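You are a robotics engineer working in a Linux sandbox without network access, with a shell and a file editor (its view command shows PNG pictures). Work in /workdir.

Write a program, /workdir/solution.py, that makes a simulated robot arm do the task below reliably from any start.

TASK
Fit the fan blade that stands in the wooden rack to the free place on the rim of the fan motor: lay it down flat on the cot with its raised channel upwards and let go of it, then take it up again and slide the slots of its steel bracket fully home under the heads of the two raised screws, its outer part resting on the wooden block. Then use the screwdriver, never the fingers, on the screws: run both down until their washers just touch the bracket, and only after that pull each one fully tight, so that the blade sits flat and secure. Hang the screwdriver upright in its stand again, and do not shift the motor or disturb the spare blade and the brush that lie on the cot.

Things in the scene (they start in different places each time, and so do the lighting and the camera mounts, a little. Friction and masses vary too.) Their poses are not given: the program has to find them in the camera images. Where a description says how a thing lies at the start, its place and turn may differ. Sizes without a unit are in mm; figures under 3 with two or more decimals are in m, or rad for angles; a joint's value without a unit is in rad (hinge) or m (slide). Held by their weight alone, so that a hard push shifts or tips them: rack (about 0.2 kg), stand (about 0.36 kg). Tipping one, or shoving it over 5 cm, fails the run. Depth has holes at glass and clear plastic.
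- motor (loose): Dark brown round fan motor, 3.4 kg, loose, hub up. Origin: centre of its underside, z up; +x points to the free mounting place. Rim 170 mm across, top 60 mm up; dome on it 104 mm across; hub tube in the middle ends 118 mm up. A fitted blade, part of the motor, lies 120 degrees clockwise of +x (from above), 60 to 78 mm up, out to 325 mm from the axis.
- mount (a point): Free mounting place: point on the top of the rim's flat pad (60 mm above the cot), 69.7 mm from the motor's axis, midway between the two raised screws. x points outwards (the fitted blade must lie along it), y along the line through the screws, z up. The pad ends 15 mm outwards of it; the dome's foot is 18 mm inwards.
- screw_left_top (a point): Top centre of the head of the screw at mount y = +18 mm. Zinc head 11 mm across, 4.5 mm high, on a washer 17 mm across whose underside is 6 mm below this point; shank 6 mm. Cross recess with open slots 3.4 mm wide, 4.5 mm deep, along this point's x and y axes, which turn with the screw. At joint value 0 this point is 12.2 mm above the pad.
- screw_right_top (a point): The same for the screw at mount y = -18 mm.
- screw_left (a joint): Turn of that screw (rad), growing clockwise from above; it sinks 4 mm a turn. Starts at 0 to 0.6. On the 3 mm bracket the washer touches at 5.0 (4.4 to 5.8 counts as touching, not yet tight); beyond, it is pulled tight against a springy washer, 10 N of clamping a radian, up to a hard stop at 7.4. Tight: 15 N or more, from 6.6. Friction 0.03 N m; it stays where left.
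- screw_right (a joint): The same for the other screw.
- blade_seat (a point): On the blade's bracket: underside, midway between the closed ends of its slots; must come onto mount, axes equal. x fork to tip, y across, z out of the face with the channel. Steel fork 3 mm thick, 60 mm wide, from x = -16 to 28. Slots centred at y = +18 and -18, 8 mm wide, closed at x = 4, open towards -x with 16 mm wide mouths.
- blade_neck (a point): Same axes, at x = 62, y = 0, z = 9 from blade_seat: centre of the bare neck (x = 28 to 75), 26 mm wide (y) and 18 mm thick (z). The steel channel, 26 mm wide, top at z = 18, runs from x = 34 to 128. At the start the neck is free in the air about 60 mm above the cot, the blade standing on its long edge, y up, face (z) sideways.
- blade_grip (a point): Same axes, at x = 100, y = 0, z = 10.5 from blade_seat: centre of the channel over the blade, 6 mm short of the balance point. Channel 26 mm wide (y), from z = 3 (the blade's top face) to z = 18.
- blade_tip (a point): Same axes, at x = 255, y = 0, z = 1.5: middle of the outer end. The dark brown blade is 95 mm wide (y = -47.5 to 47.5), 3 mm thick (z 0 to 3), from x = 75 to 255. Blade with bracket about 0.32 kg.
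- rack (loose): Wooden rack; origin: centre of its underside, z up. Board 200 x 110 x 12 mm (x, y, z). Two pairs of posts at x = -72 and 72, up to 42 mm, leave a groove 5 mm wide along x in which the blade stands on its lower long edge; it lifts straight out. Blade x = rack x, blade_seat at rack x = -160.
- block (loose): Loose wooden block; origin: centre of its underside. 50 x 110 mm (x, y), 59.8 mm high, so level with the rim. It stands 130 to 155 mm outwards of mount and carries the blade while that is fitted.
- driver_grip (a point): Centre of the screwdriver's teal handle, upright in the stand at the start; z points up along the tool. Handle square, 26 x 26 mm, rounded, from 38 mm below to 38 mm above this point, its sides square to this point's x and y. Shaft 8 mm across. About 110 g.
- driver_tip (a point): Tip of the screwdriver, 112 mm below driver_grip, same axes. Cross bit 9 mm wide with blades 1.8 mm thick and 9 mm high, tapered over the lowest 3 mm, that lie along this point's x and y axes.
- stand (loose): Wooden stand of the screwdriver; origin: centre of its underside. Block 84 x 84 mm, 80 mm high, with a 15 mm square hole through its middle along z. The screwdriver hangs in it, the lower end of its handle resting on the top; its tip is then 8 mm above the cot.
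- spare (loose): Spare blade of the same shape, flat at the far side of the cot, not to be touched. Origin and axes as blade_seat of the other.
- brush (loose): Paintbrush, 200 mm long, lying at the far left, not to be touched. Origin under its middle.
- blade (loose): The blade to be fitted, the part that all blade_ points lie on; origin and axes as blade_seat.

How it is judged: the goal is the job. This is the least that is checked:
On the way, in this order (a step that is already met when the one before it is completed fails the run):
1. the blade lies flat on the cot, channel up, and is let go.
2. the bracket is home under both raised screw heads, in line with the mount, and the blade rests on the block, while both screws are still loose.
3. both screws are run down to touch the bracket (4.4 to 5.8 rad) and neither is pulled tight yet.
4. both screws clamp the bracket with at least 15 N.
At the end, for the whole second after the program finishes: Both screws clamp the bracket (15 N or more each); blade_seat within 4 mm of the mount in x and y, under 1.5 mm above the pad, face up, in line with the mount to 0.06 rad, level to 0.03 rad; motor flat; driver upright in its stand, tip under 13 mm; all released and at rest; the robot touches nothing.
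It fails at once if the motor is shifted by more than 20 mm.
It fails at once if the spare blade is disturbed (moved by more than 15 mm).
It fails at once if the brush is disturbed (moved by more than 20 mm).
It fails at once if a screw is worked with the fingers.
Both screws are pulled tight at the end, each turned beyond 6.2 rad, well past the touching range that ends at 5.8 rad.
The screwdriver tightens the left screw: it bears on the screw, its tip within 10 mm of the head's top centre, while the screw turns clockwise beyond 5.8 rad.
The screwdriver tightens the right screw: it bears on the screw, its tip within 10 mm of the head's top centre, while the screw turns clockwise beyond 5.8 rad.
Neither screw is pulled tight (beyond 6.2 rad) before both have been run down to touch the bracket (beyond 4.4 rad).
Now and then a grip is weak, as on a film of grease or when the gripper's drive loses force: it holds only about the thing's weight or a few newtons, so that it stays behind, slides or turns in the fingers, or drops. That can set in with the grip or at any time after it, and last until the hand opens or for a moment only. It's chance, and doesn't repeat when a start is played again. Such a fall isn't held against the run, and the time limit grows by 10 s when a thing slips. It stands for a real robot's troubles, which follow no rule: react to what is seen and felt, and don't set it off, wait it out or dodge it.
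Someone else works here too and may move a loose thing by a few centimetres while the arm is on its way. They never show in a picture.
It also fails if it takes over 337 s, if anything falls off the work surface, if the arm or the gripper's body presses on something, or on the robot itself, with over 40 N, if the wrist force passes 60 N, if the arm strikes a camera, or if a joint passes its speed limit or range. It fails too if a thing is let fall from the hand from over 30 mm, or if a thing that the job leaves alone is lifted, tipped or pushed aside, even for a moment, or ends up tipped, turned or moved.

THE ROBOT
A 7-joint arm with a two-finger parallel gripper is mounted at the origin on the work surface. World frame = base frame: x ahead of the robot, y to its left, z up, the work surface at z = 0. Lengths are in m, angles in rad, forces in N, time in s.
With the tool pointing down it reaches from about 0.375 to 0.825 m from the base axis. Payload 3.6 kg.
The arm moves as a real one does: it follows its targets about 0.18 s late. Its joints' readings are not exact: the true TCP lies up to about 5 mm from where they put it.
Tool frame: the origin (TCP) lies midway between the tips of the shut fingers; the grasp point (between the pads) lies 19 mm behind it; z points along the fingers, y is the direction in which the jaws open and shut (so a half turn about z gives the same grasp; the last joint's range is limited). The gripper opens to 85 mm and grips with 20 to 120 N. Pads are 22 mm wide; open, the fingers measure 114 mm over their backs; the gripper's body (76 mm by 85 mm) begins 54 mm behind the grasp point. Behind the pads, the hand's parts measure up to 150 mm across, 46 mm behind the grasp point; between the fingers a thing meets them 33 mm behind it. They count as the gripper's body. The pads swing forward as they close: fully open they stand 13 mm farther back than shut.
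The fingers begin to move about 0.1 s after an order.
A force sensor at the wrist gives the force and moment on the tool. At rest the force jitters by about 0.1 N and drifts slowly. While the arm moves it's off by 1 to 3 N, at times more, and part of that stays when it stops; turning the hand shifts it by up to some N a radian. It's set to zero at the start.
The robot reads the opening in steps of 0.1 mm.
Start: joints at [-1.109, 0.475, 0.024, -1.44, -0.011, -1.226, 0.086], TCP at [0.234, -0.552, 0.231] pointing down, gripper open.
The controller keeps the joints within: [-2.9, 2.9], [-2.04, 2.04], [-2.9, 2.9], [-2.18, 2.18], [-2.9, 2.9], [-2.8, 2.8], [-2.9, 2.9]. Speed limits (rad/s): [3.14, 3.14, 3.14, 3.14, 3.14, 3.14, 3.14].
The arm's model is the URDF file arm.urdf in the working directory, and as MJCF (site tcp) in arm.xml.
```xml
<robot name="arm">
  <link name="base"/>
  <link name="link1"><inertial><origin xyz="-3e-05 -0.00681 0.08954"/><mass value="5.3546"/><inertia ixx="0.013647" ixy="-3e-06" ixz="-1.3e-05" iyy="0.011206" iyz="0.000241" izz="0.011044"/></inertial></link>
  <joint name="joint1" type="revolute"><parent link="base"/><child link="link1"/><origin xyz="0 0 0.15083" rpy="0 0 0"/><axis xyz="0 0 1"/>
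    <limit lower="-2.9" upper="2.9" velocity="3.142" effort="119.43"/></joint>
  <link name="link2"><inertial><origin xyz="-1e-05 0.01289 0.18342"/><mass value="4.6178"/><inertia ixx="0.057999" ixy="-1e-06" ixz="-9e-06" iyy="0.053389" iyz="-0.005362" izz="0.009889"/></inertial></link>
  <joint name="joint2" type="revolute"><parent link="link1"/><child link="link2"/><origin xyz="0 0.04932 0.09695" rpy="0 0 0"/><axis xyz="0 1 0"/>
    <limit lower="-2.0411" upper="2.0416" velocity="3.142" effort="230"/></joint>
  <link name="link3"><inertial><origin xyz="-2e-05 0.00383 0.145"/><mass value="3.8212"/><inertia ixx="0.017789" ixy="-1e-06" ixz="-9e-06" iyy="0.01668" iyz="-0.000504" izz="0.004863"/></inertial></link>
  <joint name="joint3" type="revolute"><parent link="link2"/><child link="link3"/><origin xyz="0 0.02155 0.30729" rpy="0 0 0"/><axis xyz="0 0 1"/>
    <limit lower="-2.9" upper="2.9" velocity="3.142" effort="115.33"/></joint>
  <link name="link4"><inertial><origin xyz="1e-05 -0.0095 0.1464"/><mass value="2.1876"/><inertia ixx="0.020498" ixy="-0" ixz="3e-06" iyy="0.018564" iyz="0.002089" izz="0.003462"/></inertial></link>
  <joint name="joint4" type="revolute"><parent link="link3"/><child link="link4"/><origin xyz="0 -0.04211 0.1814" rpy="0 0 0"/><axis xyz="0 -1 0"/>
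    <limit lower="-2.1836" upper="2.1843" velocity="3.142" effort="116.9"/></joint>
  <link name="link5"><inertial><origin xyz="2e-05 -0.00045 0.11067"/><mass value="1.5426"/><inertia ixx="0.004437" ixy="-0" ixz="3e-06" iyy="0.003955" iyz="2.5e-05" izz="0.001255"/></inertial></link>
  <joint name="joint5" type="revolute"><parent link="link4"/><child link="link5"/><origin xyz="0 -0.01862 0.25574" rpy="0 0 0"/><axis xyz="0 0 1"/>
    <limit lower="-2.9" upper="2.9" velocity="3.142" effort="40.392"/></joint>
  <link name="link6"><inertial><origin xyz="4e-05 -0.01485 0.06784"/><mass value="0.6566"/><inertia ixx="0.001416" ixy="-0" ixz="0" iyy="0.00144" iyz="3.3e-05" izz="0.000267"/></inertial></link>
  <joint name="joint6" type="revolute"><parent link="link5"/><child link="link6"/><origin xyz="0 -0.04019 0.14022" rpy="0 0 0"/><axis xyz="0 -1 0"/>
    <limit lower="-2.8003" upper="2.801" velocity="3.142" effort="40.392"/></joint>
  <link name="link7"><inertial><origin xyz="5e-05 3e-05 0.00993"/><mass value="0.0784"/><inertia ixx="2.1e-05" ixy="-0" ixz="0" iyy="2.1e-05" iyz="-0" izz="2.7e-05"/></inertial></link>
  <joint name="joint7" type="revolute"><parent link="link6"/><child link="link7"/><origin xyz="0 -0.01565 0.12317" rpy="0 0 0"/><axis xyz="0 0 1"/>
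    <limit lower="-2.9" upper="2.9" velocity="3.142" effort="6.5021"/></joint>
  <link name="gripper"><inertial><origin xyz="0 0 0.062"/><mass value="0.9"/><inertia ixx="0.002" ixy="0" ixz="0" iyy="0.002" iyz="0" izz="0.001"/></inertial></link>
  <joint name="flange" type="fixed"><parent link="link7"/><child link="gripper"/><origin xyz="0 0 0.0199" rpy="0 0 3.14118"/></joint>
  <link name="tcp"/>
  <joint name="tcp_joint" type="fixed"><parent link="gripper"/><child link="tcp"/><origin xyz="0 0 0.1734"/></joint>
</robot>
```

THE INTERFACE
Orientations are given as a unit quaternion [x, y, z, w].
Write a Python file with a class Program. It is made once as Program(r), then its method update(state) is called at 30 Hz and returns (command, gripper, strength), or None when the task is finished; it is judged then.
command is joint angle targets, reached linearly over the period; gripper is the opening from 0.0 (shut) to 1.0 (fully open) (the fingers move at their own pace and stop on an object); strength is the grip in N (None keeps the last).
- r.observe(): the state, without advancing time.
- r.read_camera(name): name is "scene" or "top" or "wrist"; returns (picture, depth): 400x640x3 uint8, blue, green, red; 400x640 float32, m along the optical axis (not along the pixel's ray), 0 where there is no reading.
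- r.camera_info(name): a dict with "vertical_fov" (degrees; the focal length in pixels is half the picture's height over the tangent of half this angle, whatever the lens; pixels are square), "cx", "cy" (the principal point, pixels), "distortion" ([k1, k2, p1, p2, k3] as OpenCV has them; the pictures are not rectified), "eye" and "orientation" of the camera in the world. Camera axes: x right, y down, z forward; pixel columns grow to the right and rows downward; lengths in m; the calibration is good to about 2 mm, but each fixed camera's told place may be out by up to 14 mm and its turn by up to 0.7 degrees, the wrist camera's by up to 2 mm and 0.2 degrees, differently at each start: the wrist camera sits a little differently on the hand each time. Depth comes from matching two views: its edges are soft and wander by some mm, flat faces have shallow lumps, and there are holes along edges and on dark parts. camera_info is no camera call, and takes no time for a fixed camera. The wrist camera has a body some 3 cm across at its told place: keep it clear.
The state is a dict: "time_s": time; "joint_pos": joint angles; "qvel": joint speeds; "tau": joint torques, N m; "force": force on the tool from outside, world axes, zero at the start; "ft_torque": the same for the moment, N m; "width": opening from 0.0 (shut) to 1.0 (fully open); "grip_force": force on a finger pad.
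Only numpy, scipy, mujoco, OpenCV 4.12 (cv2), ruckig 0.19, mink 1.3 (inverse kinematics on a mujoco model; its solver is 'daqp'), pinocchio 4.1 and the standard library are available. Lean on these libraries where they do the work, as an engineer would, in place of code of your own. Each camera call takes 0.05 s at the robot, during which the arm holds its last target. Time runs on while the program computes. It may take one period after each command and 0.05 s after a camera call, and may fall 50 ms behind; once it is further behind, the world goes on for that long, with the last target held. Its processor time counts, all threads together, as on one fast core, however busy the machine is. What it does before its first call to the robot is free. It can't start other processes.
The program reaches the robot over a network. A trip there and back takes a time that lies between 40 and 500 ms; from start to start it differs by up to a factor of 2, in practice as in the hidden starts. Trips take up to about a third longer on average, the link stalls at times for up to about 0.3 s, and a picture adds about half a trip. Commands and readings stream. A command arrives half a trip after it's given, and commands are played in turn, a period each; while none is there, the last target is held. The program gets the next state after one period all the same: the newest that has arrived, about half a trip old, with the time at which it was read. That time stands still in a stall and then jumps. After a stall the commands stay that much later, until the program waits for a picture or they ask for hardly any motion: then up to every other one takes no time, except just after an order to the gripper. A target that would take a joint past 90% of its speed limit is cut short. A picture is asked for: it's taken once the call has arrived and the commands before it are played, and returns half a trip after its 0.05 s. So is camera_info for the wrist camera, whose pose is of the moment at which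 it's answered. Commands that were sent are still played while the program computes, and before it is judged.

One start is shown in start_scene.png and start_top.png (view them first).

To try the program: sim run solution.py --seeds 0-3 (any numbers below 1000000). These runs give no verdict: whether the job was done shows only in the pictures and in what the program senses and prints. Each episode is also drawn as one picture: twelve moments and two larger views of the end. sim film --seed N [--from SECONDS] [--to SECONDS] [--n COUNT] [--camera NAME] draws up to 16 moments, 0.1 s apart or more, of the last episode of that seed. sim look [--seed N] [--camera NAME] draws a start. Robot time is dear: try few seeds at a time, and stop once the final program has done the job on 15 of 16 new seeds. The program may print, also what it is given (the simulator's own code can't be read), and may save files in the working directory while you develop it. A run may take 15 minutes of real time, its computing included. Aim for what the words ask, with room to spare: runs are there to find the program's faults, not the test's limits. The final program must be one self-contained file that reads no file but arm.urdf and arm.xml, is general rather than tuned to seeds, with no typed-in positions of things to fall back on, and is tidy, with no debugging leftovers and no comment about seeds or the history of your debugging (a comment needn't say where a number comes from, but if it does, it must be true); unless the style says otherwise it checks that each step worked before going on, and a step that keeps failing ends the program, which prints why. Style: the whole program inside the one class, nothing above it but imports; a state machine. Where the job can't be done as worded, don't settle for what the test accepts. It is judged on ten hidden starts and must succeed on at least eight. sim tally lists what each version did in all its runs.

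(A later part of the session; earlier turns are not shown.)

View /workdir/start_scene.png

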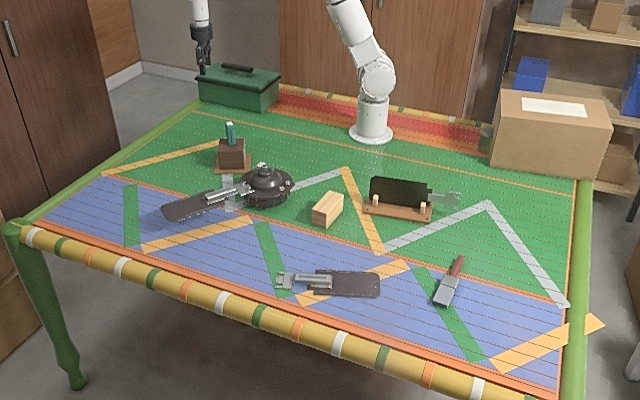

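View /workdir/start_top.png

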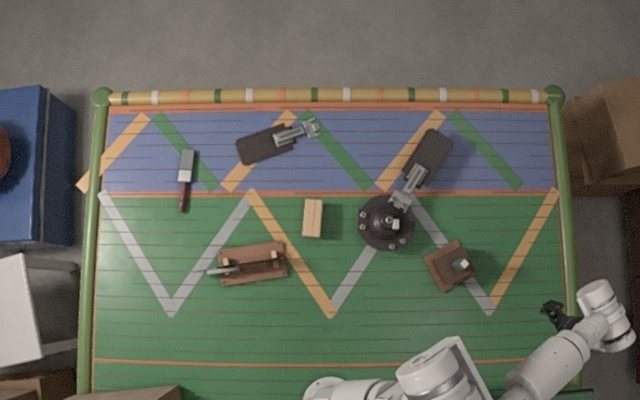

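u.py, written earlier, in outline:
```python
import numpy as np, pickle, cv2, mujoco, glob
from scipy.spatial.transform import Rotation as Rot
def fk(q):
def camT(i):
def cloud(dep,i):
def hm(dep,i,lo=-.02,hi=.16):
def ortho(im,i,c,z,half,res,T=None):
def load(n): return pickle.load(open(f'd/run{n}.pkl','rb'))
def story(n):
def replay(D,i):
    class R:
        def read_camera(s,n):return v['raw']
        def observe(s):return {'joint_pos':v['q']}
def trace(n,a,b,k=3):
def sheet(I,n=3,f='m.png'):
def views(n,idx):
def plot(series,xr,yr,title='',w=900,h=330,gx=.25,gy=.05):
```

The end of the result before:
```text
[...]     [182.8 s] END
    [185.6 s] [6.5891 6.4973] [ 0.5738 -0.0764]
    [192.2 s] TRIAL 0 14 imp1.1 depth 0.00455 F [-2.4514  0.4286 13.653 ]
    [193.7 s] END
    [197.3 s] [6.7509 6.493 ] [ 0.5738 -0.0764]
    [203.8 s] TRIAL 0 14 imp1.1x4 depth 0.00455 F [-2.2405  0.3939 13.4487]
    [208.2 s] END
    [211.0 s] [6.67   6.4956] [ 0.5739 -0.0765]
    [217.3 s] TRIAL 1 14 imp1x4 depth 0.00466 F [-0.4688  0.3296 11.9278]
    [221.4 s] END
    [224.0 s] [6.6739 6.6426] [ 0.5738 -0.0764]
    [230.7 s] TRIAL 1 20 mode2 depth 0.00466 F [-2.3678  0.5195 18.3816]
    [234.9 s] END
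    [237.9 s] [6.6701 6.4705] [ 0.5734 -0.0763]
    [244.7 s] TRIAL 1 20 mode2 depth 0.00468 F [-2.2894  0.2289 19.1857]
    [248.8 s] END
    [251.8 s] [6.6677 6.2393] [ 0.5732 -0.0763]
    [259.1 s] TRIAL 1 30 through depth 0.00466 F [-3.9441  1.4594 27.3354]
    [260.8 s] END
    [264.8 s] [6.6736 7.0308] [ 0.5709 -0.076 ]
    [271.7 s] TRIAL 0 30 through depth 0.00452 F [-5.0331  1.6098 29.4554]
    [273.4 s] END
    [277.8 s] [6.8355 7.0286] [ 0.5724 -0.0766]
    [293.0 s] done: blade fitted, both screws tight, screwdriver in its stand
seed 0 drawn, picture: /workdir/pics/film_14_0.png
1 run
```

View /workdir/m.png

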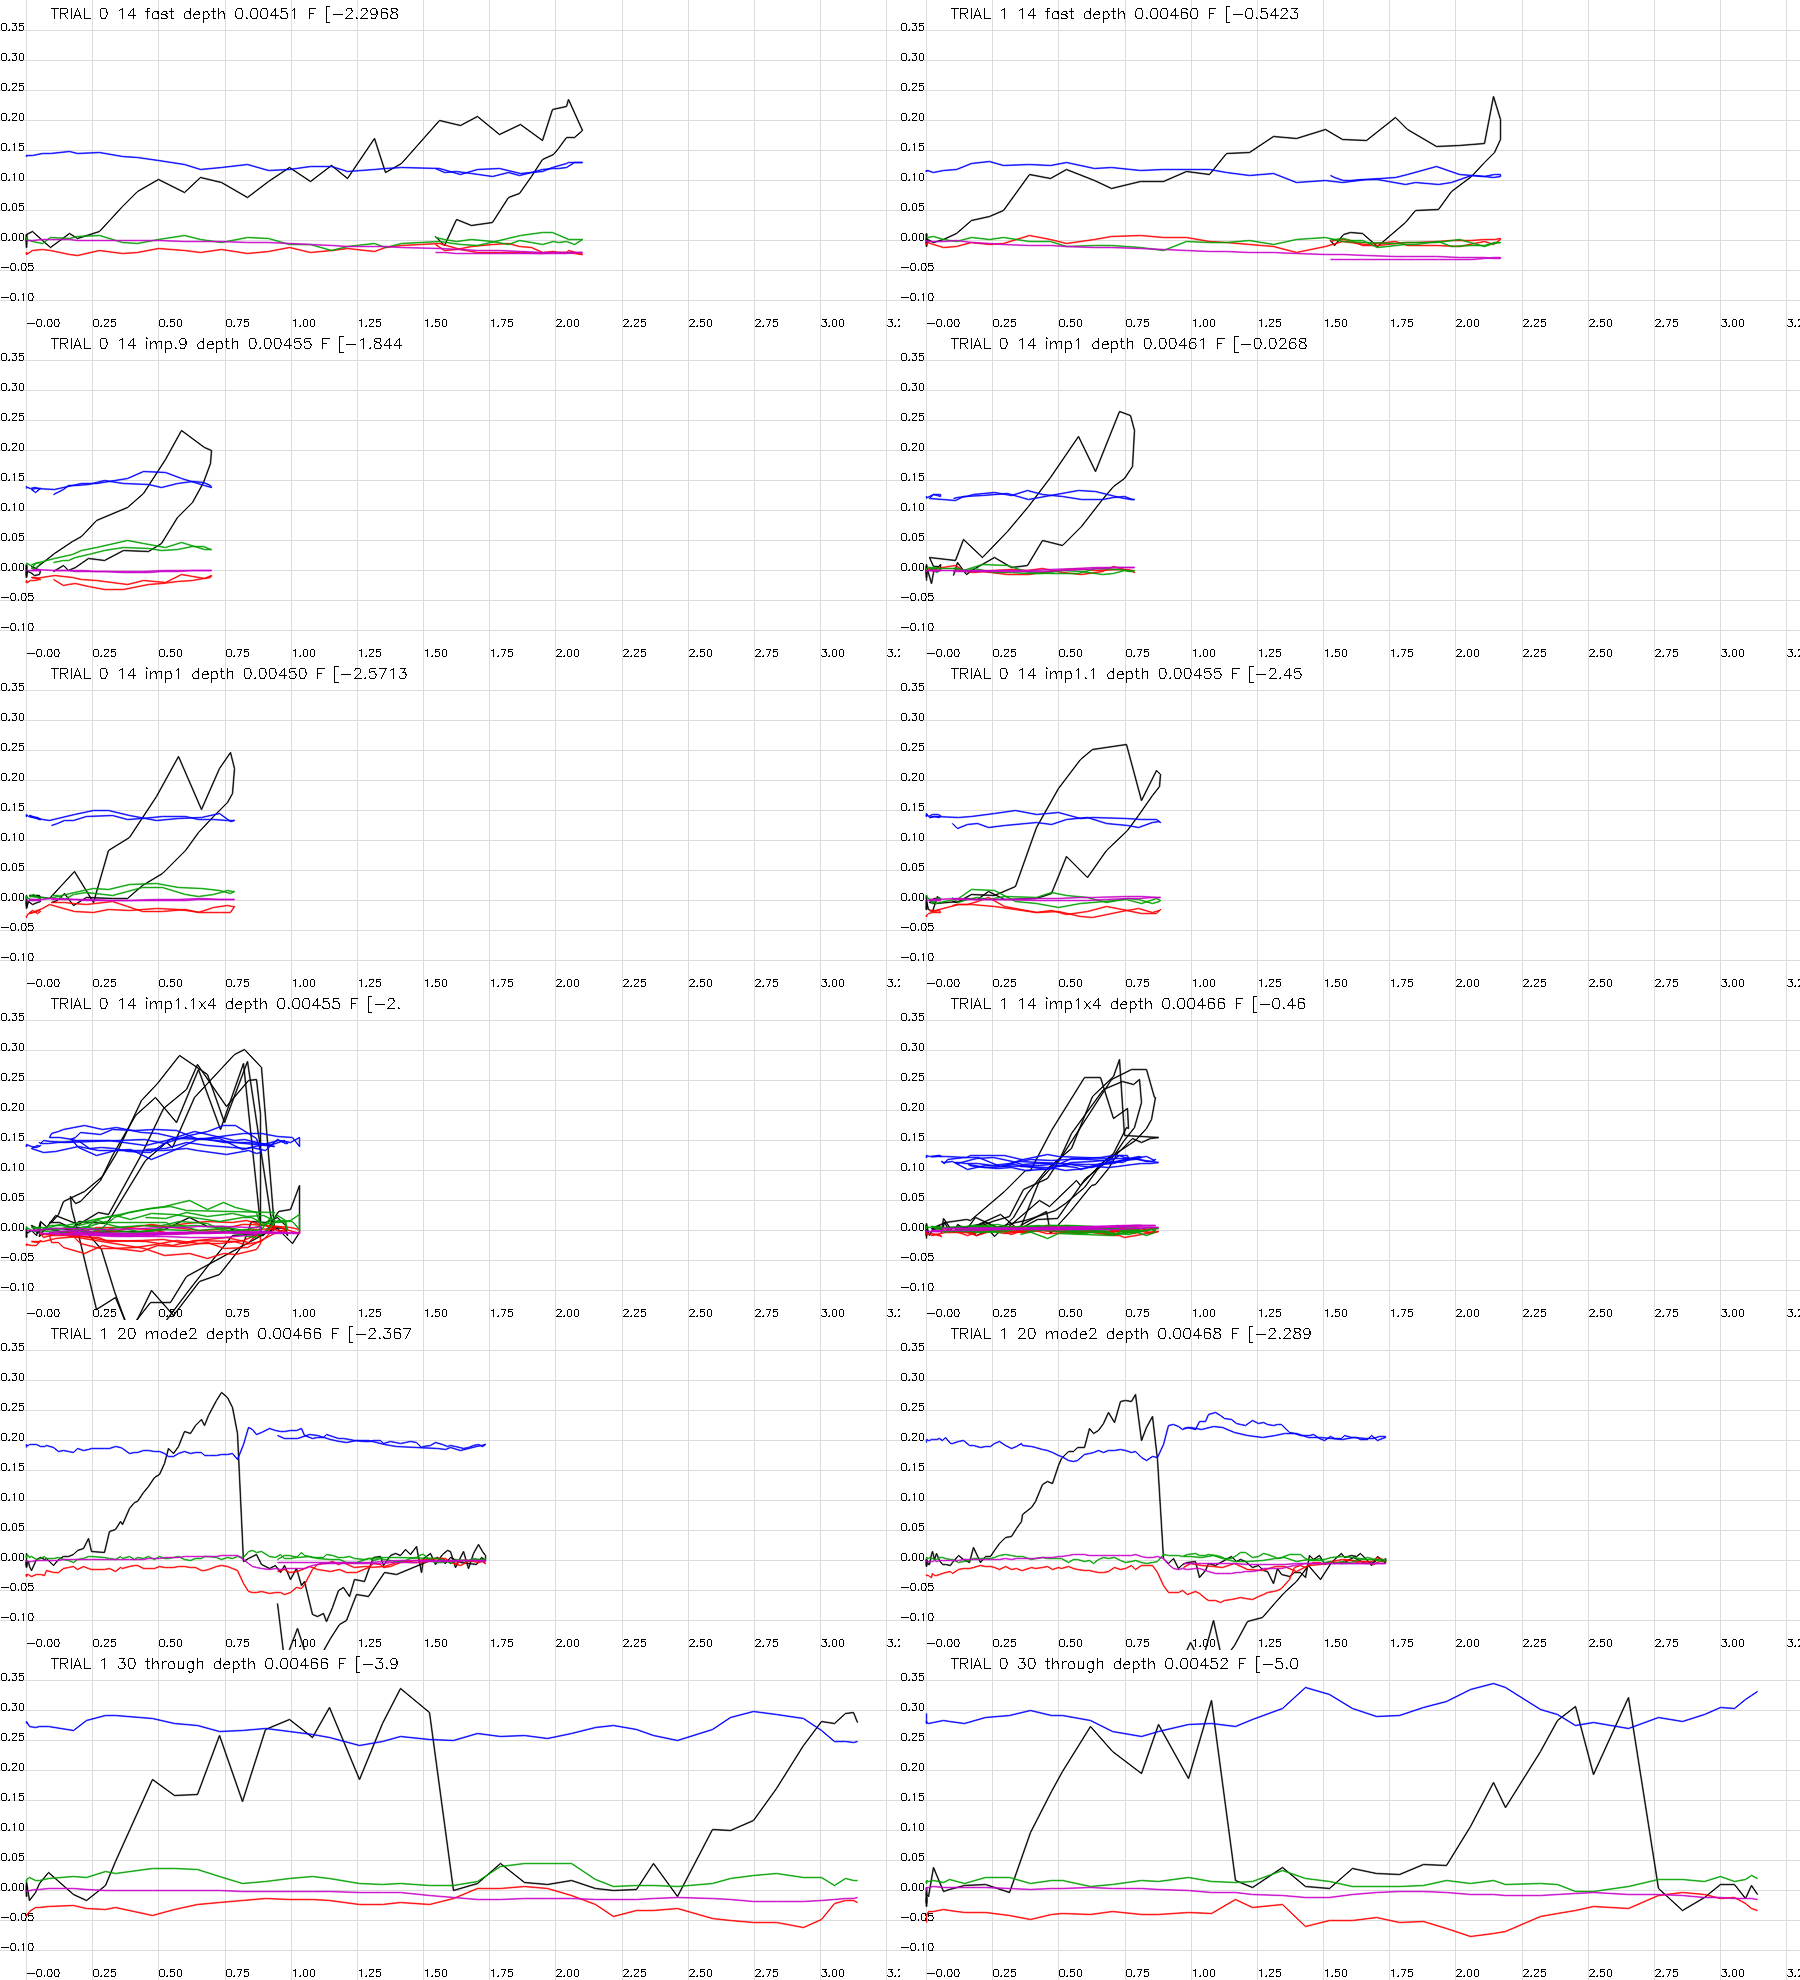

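```bash
cd /workdir; python3 -c "
from u import *
L=load(0)['L'];f=np.array([np.linalg.norm(l[0]['force']) for l in L]);t=L[f.argmax()][0]['time_s'];trace(0,t-1.2,t+.6,2);print();trace(0,40,44.5,5);print();trace(0,139.1,140.4,2);print();trace(0,217.5,220,1)" | cut -c1-150
```

```text
42.67 [231.2 540.7  17.9] [231.7 540.5  17.8] q7 -0.304 -0.304 [ -4.2 -10.1   0.1] [-0.34  0.14  0.09] 0.0 0
42.74 [231.2 540.7  17.9] [231.6 540.5  17.8] q7 -0.304 -0.304 [ -4.2 -10.2   0.1] [-0.34  0.15  0.1 ] 0.0 0
42.82 [231.2 540.7  17.9] [231.4 540.5  17.8] q7 -0.304 -0.304 [ -4.  -10.   -0.1] [-0.35  0.14  0.11] 0.0 0
42.88 [231.2 540.7  17.1] [231.3 540.6  17.8] q7 -0.304 -0.304 [ -4.2 -10.1   0.2] [-0.36  0.15  0.1 ] 0.0 0
42.94 [231.2 540.7  15.9] [231.2 540.6  17.8] q7 -0.304 -0.304 [ -4.4 -10.1  -0.1] [-0.33  0.14  0.1 ] 0.0 0
43.02 [231.2 540.7  14.6] [231.2 540.8  17.9] q7 -0.304 -0.304 [ -4.3 -10.    0.1] [-0.34  0.16  0.11] 0.0 0
43.08 [231.2 540.7  13.3] [231.1 540.8  17.9] q7 -0.304 -0.304 [ -4.2 -10.1   0.1] [-0.35  0.14  0.12] 0.0 0
43.12 [231.2 540.7  12. ] [231.1 540.8  17.9] q7 -0.304 -0.304 [ -4.3 -10.    0. ] [-0.35  0.14  0.1 ] 0.0 0
43.22 [231.2 540.7  10.7] [231.1 540.8  17.9] q7 -0.304 -0.304 [ -4.3 -10.2   0.2] [-0.35  0.14  0.12] 0.0 0
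43.28 [231.2 540.7   9.4] [231.1 540.8  17.9] q7 -0.304 -0.304 [ -4.3 -10.2   0. ] [-0.35  0.13  0.1 ] 0.0 0
43.35 [231.2 540.7   8.1] [231.2 541.2  17.9] q7 -0.304 -0.304 [ -4.3 -10.    0.2] [-0.34  0.15  0.11] 0.0 0
43.39 [231.2 540.7   6.9] [231.4 541.8  17.9] q7 -0.304 -0.304 [ -4.2 -10.1  -0.3] [-0.34  0.17  0.11] 0.0 0
43.48 [231.2 540.7   5.6] [231.7 542.5  17. ] q7 -0.304 -0.304 [ -4.2 -10.1   0.3] [-0.34  0.15  0.1 ] 0.0 0
43.54 [231.2 540.7   4.3] [231.8 542.7  15.6] q7 -0.304 -0.304 [-4.8 -9.6  5. ] [-0.38  0.25  0.12] 0.0 3
43.62 [231.2 540.7   4.3] [231.8 542.8  15.5] q7 -0.304 -0.304 [ -5.9 -13.1  24.5] [-0.91  0.48  0.11] 0.0 12
43.68 [231.2 540.7   4.3] [231.8 542.8  15.4] q7 -0.304 -0.302 [ -8.4 -16.4  33.9] [-1.52  0.86  0.09] 0.0 17
43.74 [231.2 540.7   4.3] [232.3 543.3  15.3] q7 -0.304 -0.302 [ -9.7 -16.4  41.4] [-1.54  1.16  0.1 ] 0.0 21
43.82 [231.2 540.7   4.3] [232.8 543.8  15.2] q7 -0.304 -0.302 [-11.  -17.7  51.7] [-1.79  1.39  0.07] 0.0 26
43.88 [231.2 540.7   4.3] [233.2 544.2  15.2] q7 -0.304 -0.302 [-12.  -18.5  58.6] [-1.87  1.62  0.07] 0.0 29
43.88 [231.2 540.7   4.3] [233.2 544.2  15.2] q7 -0.304 -0.302 [-12.  -18.5  58.6] [-1.87  1.62  0.07] 0.0 29
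44.01 [231.2 540.7   4.3] [239.7 544.5  15.5] q7 -0.304 -0.306 [ -3.4 -16.8  49.4] [-1.56  0.03  0.13] 13.0 25
44.08 [231.2 540.7   4.3] [244.4 544.5  15.3] q7 -0.304 -0.306 [  4.8 -13.3  40.9] [-0.83 -0.95  0.12] 24.3 20
44.15 [231.2 540.7   4.3] [244.5 545.8  14.7] q7 -0.304 -0.306 [  3.1 -11.2  35.9] [-0.59 -0.57  0.12] 34.4 18
44.19 [231.2 540.7   4.3] [244.4 545.9  14.1] q7 -0.304 -0.305 [ 2.6 -9.4 29.1] [-0.23 -0.43  0.09] 40.6 14
44.28 [231.2 540.7   4.3] [243.2 543.4  12. ] q7 -0.304 -0.302 [-0.7 -8.6 26.8] [0.12 0.31 0.05] 53.9 14
44.34 [231.2 540.7   5.2] [243.3 543.3  11.8] q7 -0.304 -0.306 [ -0.8 -10.6  25.7] [-0.5   0.23  0.15] 55.0 13
44.41 [231.2 540.7   8.4] [243.3 543.3  11.8] q7 -0.304 -0.306 [ -0.7 -10.9  27.5] [-0.43  0.23  0.14] 55.0 14
44.48 [231.2 540.7  14.6] [243.3 543.3  11.8] q7 -0.304 -0.306 [ -0.5 -10.7  27.6] [-0.44  0.17  0.13] 55.0 14

40.12 [231.2 540.7   2.9] [231.1 540.7   3.3] q7 -0.304 -0.304 [ -4.4 -10.2  -0. ] [-0.35  0.15  0.1 ] 55.0 0
40.28 [231.2 540.7   2.9] [231.1 540.8   3. ] q7 -0.304 -0.304 [ -4.3 -10.    0.1] [-0.35  0.15  0.11] 55.0 0
40.44 [231.2 540.7   2.9] [231.1 540.8   2.9] q7 -0.304 -0.304 [ -4.3 -10.3   0. ] [-0.34  0.14  0.1 ] 55.0 0
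40.60 [231.2 540.7   2.9] [231.1 540.8   2.9] q7 -0.304 -0.304 [ -4.3 -10.    0. ] [-0.35  0.14  0.11] 41.8 0
40.77 [231.2 540.7   2.9] [231.1 540.8   3.2] q7 -0.304 -0.304 [-5.  -9.7  9.5] [-0.27  0.36  0.1 ] 23.9 73
40.94 [231.2 540.7   2.9] [231.1 540.9   3.1] q7 -0.304 -0.303 [ -4.8 -10.    6.1] [-0.33  0.23  0.03] 23.9 73
41.12 [231.2 540.7   2.9] [231.1 540.9   2.8] q7 -0.304 -0.303 [-4.4 -9.9 -1. ] [-0.34  0.18  0.09] 25.4 19
41.27 [231.2 540.7   2.9] [231.1 540.9   2.8] q7 -0.304 -0.303 [-4.3 -9.9 -1.2] [-0.35  0.16  0.09] 25.4 19
41.44 [232.3 544.1   8.1] [231.1 540.9   2.8] q7 -0.304 -0.303 [-4.3 -9.9 -1.2] [-0.33  0.16  0.08] 25.4 19
41.60 [232.  543.3  10.4] [231.1 540.9   2.8] q7 -0.304 -0.303 [ -4.2 -10.   -1.2] [-0.34  0.15  0.09] 25.4 19
41.78 [231.6 541.9  14.5] [231.1 540.9   2.8] q7 -0.304 -0.303 [-4.2 -9.9 -1.6] [-0.34  0.14  0.08] 25.4 19
41.95 [231.2 540.9  17.3] [231.1 540.9   5.8] q7 -0.304 -0.303 [ -4.5 -10.5  -1.4] [-0.37  0.19  0.08] 25.4 17
42.12 [231.2 540.7  17.9] [231.1 541.1  11.1] q7 -0.304 -0.303 [ -4.6 -10.2  -1.1] [-0.36  0.24  0.1 ] 25.4 12
42.28 [231.2 540.7  17.9] [230.9 541.1  15.5] q7 -0.304 -0.305 [ -7.5 -10.6   9. ] [-0.36  0.44  0.12] 21.4 6
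42.45 [231.2 540.7  17.9] [231.8 541.   17.4] q7 -0.304 -0.305 [ -4.4 -10.4  -0.1] [-0.36  0.15  0.1 ] 0.1 0
42.62 [231.2 540.7  17.9] [231.7 540.5  17.7] q7 -0.304 -0.304 [ -4.2 -10.1   0.1] [-0.35  0.15  0.09] 0.0 0
42.77 [231.2 540.7  17.9] [231.5 540.5  17.8] q7 -0.304 -0.304 [ -4.2 -10.1   0.1] [-0.34  0.14  0.11] 0.0 0
42.94 [231.2 540.7  15.9] [231.2 540.6  17.8] q7 -0.304 -0.304 [ -4.4 -10.1  -0.1] [-0.33  0.14  0.1 ] 0.0 0
43.10 [231.2 540.7  12.6] [231.1 540.8  17.9] q7 -0.304 -0.304 [ -4.2 -10.3   0. ] [-0.35  0.14  0.1 ] 0.0 0
43.28 [231.2 540.7   9.4] [231.1 540.8  17.9] q7 -0.304 -0.304 [ -4.3 -10.2   0. ] [-0.35  0.13  0.1 ] 0.0 0
43.45 [231.2 540.7   6.2] [231.6 542.4  17.6] q7 -0.304 -0.304 [-4.2 -9.9  0.2] [-0.34  0.14  0.1 ] 0.0 0
43.62 [231.2 540.7   4.3] [231.8 542.8  15.5] q7 -0.304 -0.304 [ -5.9 -13.1  24.5] [-0.91  0.48  0.11] 0.0 12
43.77 [231.2 540.7   4.3] [232.5 543.5  15.3] q7 -0.304 -0.302 [-10.2 -16.9  44.7] [-1.6   1.25  0.06] 0.0 22
43.88 [231.2 540.7   4.3] [233.2 544.2  15.2] q7 -0.304 -0.302 [-12.  -18.5  58.6] [-1.87  1.62  0.07] 0.0 29
44.12 [231.2 540.7   4.3] [244.5 545.2  15. ] q7 -0.304 -0.306 [  3.8 -12.6  39.9] [-0.76 -0.72  0.1 ] 29.4 20
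44.28 [231.2 540.7   4.3] [243.2 543.4  12. ] q7 -0.304 -0.302 [-0.7 -8.6 26.8] [0.12 0.31 0.05] 53.9 14
44.45 [231.2 540.7  11.1] [243.3 543.3  11.8] q7 -0.304 -0.306 [ -0.1 -10.9  27.3] [-0.47  0.07  0.14] 55.0 14

139.11 [559.6 -69.2 171.4] [558.2 -69.3 168. ] q7 0.583 0.649 [-3.2  0.3 10.6] [0.09 0.3  0.02] 25.3 61
139.18 [559.6 -69.2 171.6] [558.3 -69.3 168. ] q7 0.583 0.615 [-3.8  0.2 10.8] [0.06 0.25 0.02] 25.3 61
139.24 [559.5 -69.2 172.1] [558.3 -69.3 168. ] q7 0.583 0.597 [-3.5  0.3 10.5] [0.06 0.23 0.01] 25.3 61
139.31 [559.4 -69.1 173.2] [558.3 -69.3 168. ] q7 0.583 0.589 [-3.5  0.4 10.4] [0.05 0.24 0.01] 25.3 61
139.37 [559.2 -69.1 174.8] [558.3 -69.3 168. ] q7 0.583 0.585 [-3.5  0.3 10.2] [0.07 0.23 0.03] 25.3 61
139.43 [558.9 -69.1 176.7] [558.3 -69.3 168. ] q7 0.583 0.583 [-3.5  0.  10.3] [0.07 0.23 0.03] 25.3 61
139.51 [558.7 -69.1 178.8] [558.3 -69.3 168. ] q7 0.583 0.581 [-3.5  0.2 10.3] [0.05 0.23 0.02] 25.3 61
139.57 [558.4 -69.1 180.9] [558.3 -69.3 168. ] q7 0.583 0.581 [-3.4  0.2 10.2] [0.07 0.22 0.01] 25.3 61
139.64 [558.2 -69.1 183. ] [558.3 -69.3 168.2] q7 0.583 0.581 [-2.8 -0.2  7.1] [-0.02  0.08  0.03] 25.3 61
139.71 [557.9 -69.1 185.1] [558.2 -69.3 168.5] q7 0.583 0.580 [-2.8 -0.3  2.4] [-0.05  0.07  0.01] 25.3 60
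139.78 [557.7 -69.1 187. ] [558.  -69.3 169.4] q7 0.583 0.580 [-3.4 -0.  -1. ] [-0.    0.12  0.  ] 25.3 60
139.83 [557.6 -69.1 188.6] [557.4 -69.3 171.4] q7 0.583 0.580 [-3.3 -0.5 -0.6] [0.02 0.12 0.02] 25.3 60
139.90 [557.4 -69.1 189.7] [557.4 -69.2 174.4] q7 0.583 0.581 [-3.5 -0.1 -1.1] [-0.01  0.12  0.02] 25.3 60
139.97 [557.4 -69.1 190.2] [557.7 -69.3 177.5] q7 0.583 0.581 [-3.5 -0.  -0.9] [0.01 0.1  0.02] 25.3 60
140.04 [557.4 -69.1 190.4] [557.8 -69.2 180.6] q7 0.583 0.582 [-3.2  0.5 -1.3] [0.01 0.11 0.01] 25.3 60
140.10 [557.4 -69.1 190.4] [557.7 -69.1 182.9] q7 0.583 0.582 [-3.2 -0.1 -0.9] [0.   0.1  0.04] 25.3 60
140.16 [557.4 -69.1 190.4] [557.7 -69.  184.9] q7 0.577 0.582 [-2.5 -0.2 -1. ] [0.02 0.09 0.02] 25.3 60
140.23 [557.6 -69.2 190.4] [557.6 -69.  187.1] q7 0.558 0.582 [-2.9  0.1 -0.8] [-0.    0.11  0.02] 25.3 60
140.30 [557.9 -69.3 190.5] [557.5 -69.  188.5] q7 0.522 0.582 [-2.9  0.1 -1.2] [0.   0.11 0.01] 25.3 60
140.35 [558.4 -69.5 190.7] [557.5 -68.9 189.2] q7 0.467 0.582 [-3.2 -0.  -1. ] [-0.    0.1   0.01] 25.3 60

217.50 [590.3 -83.9 166. ] [590.4 -83.7 167.8] q7 -0.804 -0.999 [-7.  -7.  11.3] [-0.17  0.42  0.1 ] 25.3 61
217.53 [590.3 -83.9 166. ] [590.4 -83.7 167.8] q7 -0.718 -0.999 [-7.1 -7.1 11.3] [-0.17  0.43  0.1 ] 25.3 61
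217.57 [590.3 -83.9 166. ] [590.4 -83.7 167.8] q7 -0.632 -0.999 [-7.  -7.  11.2] [-0.17  0.43  0.08] 25.3 61
217.58 [590.3 -83.9 166. ] [590.4 -83.7 167.8] q7 -0.546 -1.001 [-6.8 -6.7 11.4] [-0.17  0.41  0.1 ] 25.3 61
217.62 [590.3 -83.9 166. ] [590.4 -83.7 167.8] q7 -0.460 -1.009 [-7.1 -6.9 11.2] [-0.17  0.42  0.08] 25.3 61
217.64 [590.3 -83.9 166. ] [590.4 -83.7 167.8] q7 -0.373 -1.021 [-7.  -6.9 11.3] [-0.16  0.45  0.09] 25.3 61
217.68 [590.3 -83.9 166. ] [590.4 -83.7 167.8] q7 -0.287 -1.045 [-7.3 -7.5 11.5] [-0.16  0.45  0.09] 25.3 61
217.72 [590.3 -83.9 166. ] [590.4 -83.7 167.8] q7 -0.201 -1.057 [-7.3 -7.3 11.2] [-0.18  0.46  0.09] 25.3 61
217.76 [590.3 -83.9 166. ] [590.4 -83.7 167.8] q7 -0.115 -1.049 [-7.  -7.1 11.4] [-0.2   0.44  0.1 ] 25.3 61
217.78 [590.3 -83.9 166. ] [590.4 -83.7 167.8] q7 -0.029 -1.031 [-7.1 -7.2 11.2] [-0.21  0.43  0.09] 25.3 61
217.82 [590.3 -83.9 166. ] [590.4 -83.7 167.8] q7 -0.113 -0.981 [-7.4 -6.6 11.2] [-0.15  0.4   0.09] 25.3 61
217.86 [590.3 -83.9 166. ] [590.5 -83.7 167.8] q7 -0.196 -0.928 [-7.  -6.5 11.2] [-0.19  0.36  0.1 ] 25.3 61
217.90 [590.3 -83.9 166. ] [590.6 -83.8 167.8] q7 -0.280 -0.849 [-7.1 -5.8 11.2] [-0.19  0.29  0.1 ] 25.3 61
217.91 [590.3 -83.9 166. ] [590.6 -83.8 167.8] q7 -0.363 -0.832 [-7.1 -5.7 11.5] [-0.17  0.25  0.1 ] 25.3 61
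217.97 [590.3 -83.9 166. ] [590.8 -83.7 167.8] q7 -0.447 -0.703 [-6.3 -5.2 11.4] [-0.02  0.2   0.14] 25.3 61
218.00 [590.3 -83.9 166. ] [590.8 -83.5 167.8] q7 -0.531 -0.626 [-7.1 -5.2 10.7] [-0.25  0.21  0.17] 25.3 61
218.01 [590.3 -83.9 166. ] [590.8 -83.5 167.8] q7 -0.614 -0.606 [-6.7 -5.  10.8] [-0.26  0.22  0.17] 25.3 61
218.04 [590.3 -83.9 166. ] [590.9 -83.5 167.8] q7 -0.698 -0.525 [-7.  -4.2 10.7] [-0.31  0.22  0.24] 25.3 61
218.09 [590.3 -83.9 166. ] [590.9 -83.5 167.8] q7 -0.782 -0.402 [-6.7 -3.6 10.9] [-0.29  0.22  0.32] 25.3 61
218.12 [590.3 -83.9 166. ] [590.9 -83.6 167.8] q7 -0.865 -0.342 [-6.4 -3.3 11. ] [-0.22  0.2   0.32] 25.3 61
218.14 [590.3 -83.9 166. ] [590.9 -83.6 167.9] q7 -0.949 -0.293 [-6.2 -3.1 11.5] [-0.2   0.2   0.24] 25.3 61
218.19 [590.3 -83.9 166. ] [590.9 -83.6 167.9] q7 -0.999 -0.240 [-6.4 -3.4 11.4] [-0.21  0.19  0.26] 25.3 61
218.22 [590.3 -83.9 166. ] [590.9 -83.6 167.9] q7 -1.049 -0.237 [-6.1 -3.2 10.9] [-0.19  0.19  0.22] 25.3 61
218.24 [590.3 -83.9 166. ] [590.9 -83.6 167.9] q7 -1.099 -0.244 [-6.1 -3.1 10.8] [-0.19  0.2   0.23] 25.3 61
218.29 [590.3 -83.9 166. ] [590.9 -83.6 167.9] q7 -1.013 -0.292 [-6.5 -4.1 10.2] [-0.15  0.2   0.19] 25.3 61
218.32 [590.3 -83.9 166. ] [590.9 -83.6 167.8] q7 -0.927 -0.341 [-6.1 -3.9 10.2] [-0.1   0.21  0.17] 25.3 61
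218.37 [590.3 -83.9 166. ] [590.9 -83.6 167.8] q7 -0.840 -0.415 [-7.1 -4.   9.1] [-0.14  0.24  0.14] 25.3 61
218.38 [590.3 -83.9 166. ] [590.9 -83.5 167.8] q7 -0.754 -0.431 [-7.1 -4.4  9.4] [-0.15  0.25  0.15] 25.3 61
218.43 [590.3 -83.9 166. ] [590.8 -83.5 167.8] q7 -0.668 -0.536 [-6.8 -4.4  9.9] [-0.11  0.23  0.11] 25.3 61
218.44 [590.3 -83.9 166. ] [590.8 -83.5 167.8] q7 -0.582 -0.573 [-6.7 -4.1  9.7] [-0.12  0.24  0.12] 25.3 61
218.50 [590.3 -83.9 166. ] [590.8 -83.5 167.8] q7 -0.496 -0.704 [-7.4 -5.2  9.6] [-0.14  0.23  0.08] 25.3 61
218.53 [590.3 -83.9 166. ] [590.8 -83.4 167.8] q7 -0.410 -0.777 [-6.7 -5.6  9.8] [-0.18  0.26  0.09] 25.3 61
218.57 [590.3 -83.9 166. ] [590.8 -83.4 167.8] q7 -0.323 -0.844 [-7.6 -6.6  9.2] [-0.19  0.24  0.08] 25.3 61
218.60 [590.3 -83.9 166. ] [590.8 -83.4 167.8] q7 -0.237 -0.901 [-6.6 -7.  10.5] [-0.2   0.23  0.08] 25.3 61
218.63 [590.3 -83.9 166. ] [590.7 -83.4 167.8] q7 -0.151 -0.933 [-6.3 -7.1 10.3] [-0.21  0.24  0.11] 25.3 61
218.67 [590.3 -83.9 166. ] [590.7 -83.5 167.8] q7 -0.065 -0.940 [-6.6 -6.8 10.4] [-0.23  0.23  0.08] 25.3 61
218.69 [590.3 -83.9 166. ] [590.8 -83.5 167.8] q7 0.021 -0.931 [-6.7 -7.4 10. ] [-0.25  0.22  0.1 ] 25.3 61
218.71 [590.3 -83.9 166. ] [590.8 -83.5 167.8] q7 -0.063 -0.918 [-6.8 -6.9 10.8] [-0.26  0.21  0.09] 25.3 61
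218.76 [590.3 -83.9 166. ] [590.8 -83.5 167.8] q7 -0.146 -0.857 [-6.4 -6.8 11.1] [-0.26  0.19  0.09] 25.3 61
218.79 [590.3 -83.9 166. ] [590.8 -83.5 167.8] q7 -0.230 -0.800 [-7.  -6.5 11.1] [-0.28  0.22  0.09] 25.3 61
218.83 [590.3 -83.9 166. ] [590.8 -83.5 167.8] q7 -0.313 -0.719 [-6.8 -6.1  9.5] [-0.28  0.2   0.11] 25.3 61
218.87 [590.3 -83.9 166. ] [590.8 -83.5 167.8] q7 -0.397 -0.647 [-6.2 -5.1 10.5] [-0.19  0.22  0.07] 25.3 61
218.90 [590.3 -83.9 166. ] [590.8 -83.5 167.8] q7 -0.481 -0.571 [-6.3 -4.9 10.2] [-0.22  0.22  0.15] 25.3 61
218.93 [590.3 -83.9 166. ] [590.9 -83.5 167.8] q7 -0.564 -0.492 [-6.1 -4.4 10.1] [-0.22  0.2   0.19] 25.3 61
218.95 [590.3 -83.9 166. ] [590.9 -83.5 167.8] q7 -0.648 -0.452 [-6.2 -4.3 11. ] [-0.27  0.2   0.23] 25.3 61
219.00 [590.3 -83.9 166. ] [590.9 -83.5 167.9] q7 -0.732 -0.329 [-6.9 -3.5 10.6] [-0.28  0.23  0.29] 25.3 61
219.03 [590.3 -83.9 166. ] [590.9 -83.6 167.9] q7 -0.815 -0.257 [-6.  -2.6 10.2] [-0.24  0.21  0.3 ] 25.3 61
219.06 [590.3 -83.9 166. ] [590.9 -83.6 167.9] q7 -0.899 -0.218 [-6.6 -2.6 11.1] [-0.24  0.19  0.3 ] 25.3 61
219.08 [590.3 -83.9 166. ] [590.9 -83.6 167.9] q7 -0.949 -0.194 [-6.6 -2.9 11.3] [-0.23  0.2   0.3 ] 25.3 61
219.12 [590.3 -83.9 166. ] [590.9 -83.6 167.9] q7 -0.999 -0.185 [-6.3 -3.  11. ] [-0.23  0.2   0.27] 25.3 61
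219.17 [590.3 -83.9 166. ] [590.9 -83.6 167.9] q7 -1.049 -0.213 [-6.7 -2.9 10.8] [-0.24  0.21  0.23] 25.3 61
219.20 [590.3 -83.9 166. ] [590.9 -83.6 167.9] q7 -0.963 -0.253 [-6.6 -3.7 10.5] [-0.26  0.21  0.2 ] 25.3 61
219.22 [590.3 -83.9 166. ] [590.9 -83.6 167.8] q7 -0.877 -0.291 [-6.7 -4.  10.1] [-0.28  0.22  0.18] 25.3 61
219.26 [590.3 -83.9 166. ] [590.9 -83.5 167.8] q7 -0.790 -0.349 [-6.7 -3.8  9.9] [-0.22  0.23  0.16] 25.3 61
219.28 [590.3 -83.9 166. ] [590.9 -83.5 167.8] q7 -0.704 -0.398 [-6.5 -4.5  9.9] [-0.15  0.23  0.15] 25.3 61
219.33 [590.3 -83.9 166. ] [590.8 -83.5 167.8] q7 -0.618 -0.504 [-6.9 -4.7 10.1] [-0.15  0.25  0.09] 25.3 61
219.37 [590.3 -83.9 166. ] [590.8 -83.5 167.8] q7 -0.532 -0.579 [-6.7 -4.9 10.1] [-0.09  0.22  0.09] 25.3 61
219.39 [590.3 -83.9 166. ] [590.8 -83.5 167.8] q7 -0.446 -0.636 [-7.2 -5.1 10. ] [-0.12  0.24  0.08] 25.3 61
219.41 [590.3 -83.9 166. ] [590.8 -83.5 167.8] q7 -0.360 -0.673 [-7.  -5.3 10.5] [-0.13  0.25  0.08] 25.3 61
219.44 [590.3 -83.9 166. ] [590.8 -83.5 167.8] q7 -0.273 -0.745 [-6.9 -6.2 11.1] [-0.16  0.24  0.08] 25.3 61
219.47 [590.3 -83.9 166. ] [590.8 -83.5 167.8] q7 -0.187 -0.811 [-7.5 -6.6 10.9] [-0.18  0.24  0.07] 25.3 61
219.53 [590.3 -83.9 166. ] [590.8 -83.5 167.8] q7 -0.101 -0.883 [-6.5 -6.2 10.1] [-0.23  0.24  0.09] 25.3 61
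219.57 [590.3 -83.9 166. ] [590.8 -83.5 167.8] q7 -0.015 -0.890 [-6.7 -6.6 10.2] [-0.23  0.22  0.09] 25.3 61
219.60 [590.3 -83.9 166. ] [590.8 -83.5 167.8] q7 0.071 -0.875 [-6.6 -6.4 10.3] [-0.24  0.21  0.09] 25.3 61
219.62 [590.3 -83.9 166. ] [590.8 -83.5 167.8] q7 -0.013 -0.851 [-6.8 -6.6 10.1] [-0.25  0.19  0.09] 25.3 61
219.66 [590.3 -83.9 166. ] [590.8 -83.5 167.8] q7 -0.096 -0.806 [-6.7 -5.8 10.1] [-0.26  0.19  0.09] 25.3 61
219.69 [590.3 -83.9 166. ] [590.8 -83.5 167.8] q7 -0.180 -0.750 [-6.8 -6.   9.7] [-0.27  0.21  0.1 ] 25.3 61
219.72 [590.3 -83.9 166. ] [590.8 -83.5 167.8] q7 -0.263 -0.686 [-6.9 -5.4 10.1] [-0.23  0.2   0.1 ] 25.3 61
219.75 [590.3 -83.9 166. ] [590.8 -83.5 167.8] q7 -0.347 -0.633 [-7.1 -5.1 10.8] [-0.19  0.22  0.14] 25.3 61
219.79 [590.3 -83.9 166. ] [590.8 -83.5 167.8] q7 -0.431 -0.540 [-5.9 -6.1 11.5] [-0.23  0.21  0.16] 25.3 61
219.81 [590.3 -83.9 166. ] [590.8 -83.5 167.8] q7 -0.514 -0.502 [-6.3 -5.1 11.2] [-0.23  0.2   0.18] 25.3 61
219.81 [590.3 -83.9 166. ] [590.8 -83.5 167.8] q7 -0.598 -0.502 [-6.3 -5.1 11.2] [-0.23  0.2   0.18] 25.3 61
219.89 [590.3 -83.9 166. ] [590.9 -83.6 167.9] q7 -0.682 -0.300 [-5.9 -4.2 10.9] [-0.26  0.2   0.31] 25.3 61
219.93 [590.3 -83.9 166. ] [590.9 -83.6 167.9] q7 -0.765 -0.223 [-6.  -3.1 10.9] [-0.23  0.2   0.32] 25.3 61
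219.96 [590.3 -83.9 166. ] [590.9 -83.6 167.9] q7 -0.849 -0.168 [-6.6 -3.6 11.2] [-0.23  0.2   0.32] 25.3 61
220.00 [590.3 -83.9 166. ] [590.9 -83.6 167.9] q7 -0.899 -0.137 [-6.2 -2.9 10.6] [-0.24  0.2   0.27] 25.3 61
```

```bash
cd /workdir; cat > t4.py <<'E'
from u import *
I=[]
for n in range(5):
    D=load(n);print([s.strip()[:60] for t,s in D['S'] if any(k in s for k in('layout','standing','site','flat'))])
    p,v=replay(D,1);st0=p.stand[:2,3];p,v=replay(D,len(D['V'])-1);print('stand',st0,p.stand[:2,3])
    g=np.array([(l[0]['time_s'],l[0]['grip_force'],l[2]) for l in D['L']]);c=np.convolve(g[:,2]==0,np.ones(40))[:len(g)]==40;print('weak',g[c&(g[:,1]<50),0][::10])
    k=0
    for i,x in enumerate(D['V']):
        w=[l[0]['width'] for l in D['L'] if l[0]['time_s']>=x['t']][0]
        if w>.35:continue
        p,v=replay(D,i);P=(v.points-v.hand[:3,3])@v.hand[:3,:3]
        if p.tip is None:
            s=P[(abs(P[...,1])<.008)&(abs(P[...,2]+.012)<.008)];e=np.percentile(s[:,0],[.5,99.5]);s=s[(s[:,0]>-.018)&(s[:,0]<.064)];print('blade',np.polyfit(s[:,0],s[:,2],1),e)
        elif k<2:
            k+=1
        elif k==2:
            k=3;mk=(abs(P[...,1])<.006)&(P[...,2]<.115)&(abs(P[...,0])<.05);im=np.full((400,900,3),128,np.uint8)
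            for xx in(0,.004,.013):cv2.line(im,(0,int(200-xx*5000)),(900,int(200-xx*5000)),(0,0,255))
            for zz in(-.042,.034,.108):cv2.line(im,(int(300+zz*5000),0),(int(300+zz*5000),400),(0,0,255))
            s=P[mk];im[np.clip(np.int32(200-s[:,0]*5000),0,399),np.clip(np.int32(300+s[:,2]*5000),0,899)]=v.picture[mk];I.append(im)
            print(v.picture[[260,300,350,100],[370,390,410,100]].tolist())
sheet(I,2)
E
python3 t4.py
```

View /workdir/m.png

```text
['find_layout True [390. 451.  60.] [-1.5708  0.      0.    ]', 'find_standing_blade True [389.5943 456.1932  55.9527] [-1.59', 'find_standing_blade True [389.8452 457.2789  56.488 ] [-1.59', 'choose_site  [242.4056 645.9727  -3.012 ] [-1.5935  0.      ', 'find_flat_blade True [233.4796 644.6763  -3.1051] [-1.593  0', 'find_flat_blade True [216.3571 643.832   -3.0227] [-1.5861  ', 'find_flat_blade True [574.6881 -77.5737  56.6849] [1.1496 0.']
stand [ 0.465 -0.355] [ 0.4663 -0.3522]
weak [41.4833 41.8167 42.15   42.4833 42.8167 43.125  43.4833]
blade [ 0.0057 -0.0115] [-0.026   0.0703]
[[121, 132, 95], [122, 133, 89], [163, 182, 193], [98, 143, 96]]
['find_layout True [426.3749 330.7487  60.    ] [-1.6496  0.  ', 'find_standing_blade True [448.2542 317.5853  57.6658] [-1.69', 'find_standing_blade True [447.8641 317.6132  57.6512] [-1.69', 'choose_site  [313.0536 585.1932  -1.8488] [-1.6943  0.      ', 'find_flat_blade True [306.3788 584.8918  -2.1991] [-1.6961  ', 'find_flat_blade True [573.0429  -1.8763  57.7416] [1.5184 0.']
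stand [ 0.465 -0.345] [ 0.4804 -0.3668]
weak []
blade [ 0.0041 -0.0127] [-0.0273  0.0701]
[[99, 107, 85], [113, 124, 87], [115, 129, 138], [63, 97, 137]]
['find_layout True [430.0503 390.8424  60.    ] [-1.6332  0.  ', 'find_standing_blade True [431.9728 389.304   57.9562] [-1.68', 'find_standing_blade True [431.6635 389.8966  57.7434] [-1.68', 'choose_site  [312.124  645.3044  -1.7566] [-1.6854  0.      ', 'find_flat_blade True [307.3721 645.1688  -2.2794] [-1.7014  ', 'find_flat_blade True [561.4922 -77.2947  57.975 ] [1.2428 0.']
stand [ 0.515 -0.31 ] [ 0.503  -0.3145]
weak []
blade [ 0.0022 -0.0124] [-0.0276  0.0701]
[[119, 131, 92], [131, 143, 105], [168, 190, 202], [92, 136, 98]]
['find_layout True [391.9402 330.598   60.    ] [-1.4711  0.  ', 'find_standing_blade True [407.0712 352.0497  59.9944] [-1.56', 'find_standing_blade True [407.5258 352.4482  59.5091] [-1.56', 'choose_site  [259.7935 525.9998   0.0091] [-1.5688  0.      ', 'find_flat_blade True [252.0008 525.0511  -0.1437] [-1.5694  ', 'find_flat_blade True [ 512.6427 -101.8792   59.8855] [1.4596']
stand [ 0.475 -0.395] [ 0.4754 -0.3889]
weak []
blade [ 0.0042 -0.0121] [-0.0253  0.0703]
[[125, 137, 96], [155, 167, 141], [161, 181, 192], [160, 165, 172]]
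['find_layout True [445. 391.  60.] [-1.5708  0.      0.    ]', 'find_standing_blade True [453.2823 391.1297  57.6495] [-1.59', 'find_standing_blade True [452.9962 393.3888  57.0265] [-1.58', 'choose_site  [301.9785 625.9815  -2.4735] [-1.5895  0.      ', 'find_flat_blade True [297.2652 624.4216  -2.8438] [-1.5966  ', 'find_flat_blade True [565.7649 -82.1613  57.4713] [1.2579 0.']
stand [ 0.505 -0.385] [ 0.522  -0.3787]
weak []
blade [ 0.0044 -0.012 ] [-0.0238  0.0702]
[[125, 136, 97], [130, 140, 110], [159, 178, 189], [89, 124, 115]]
```

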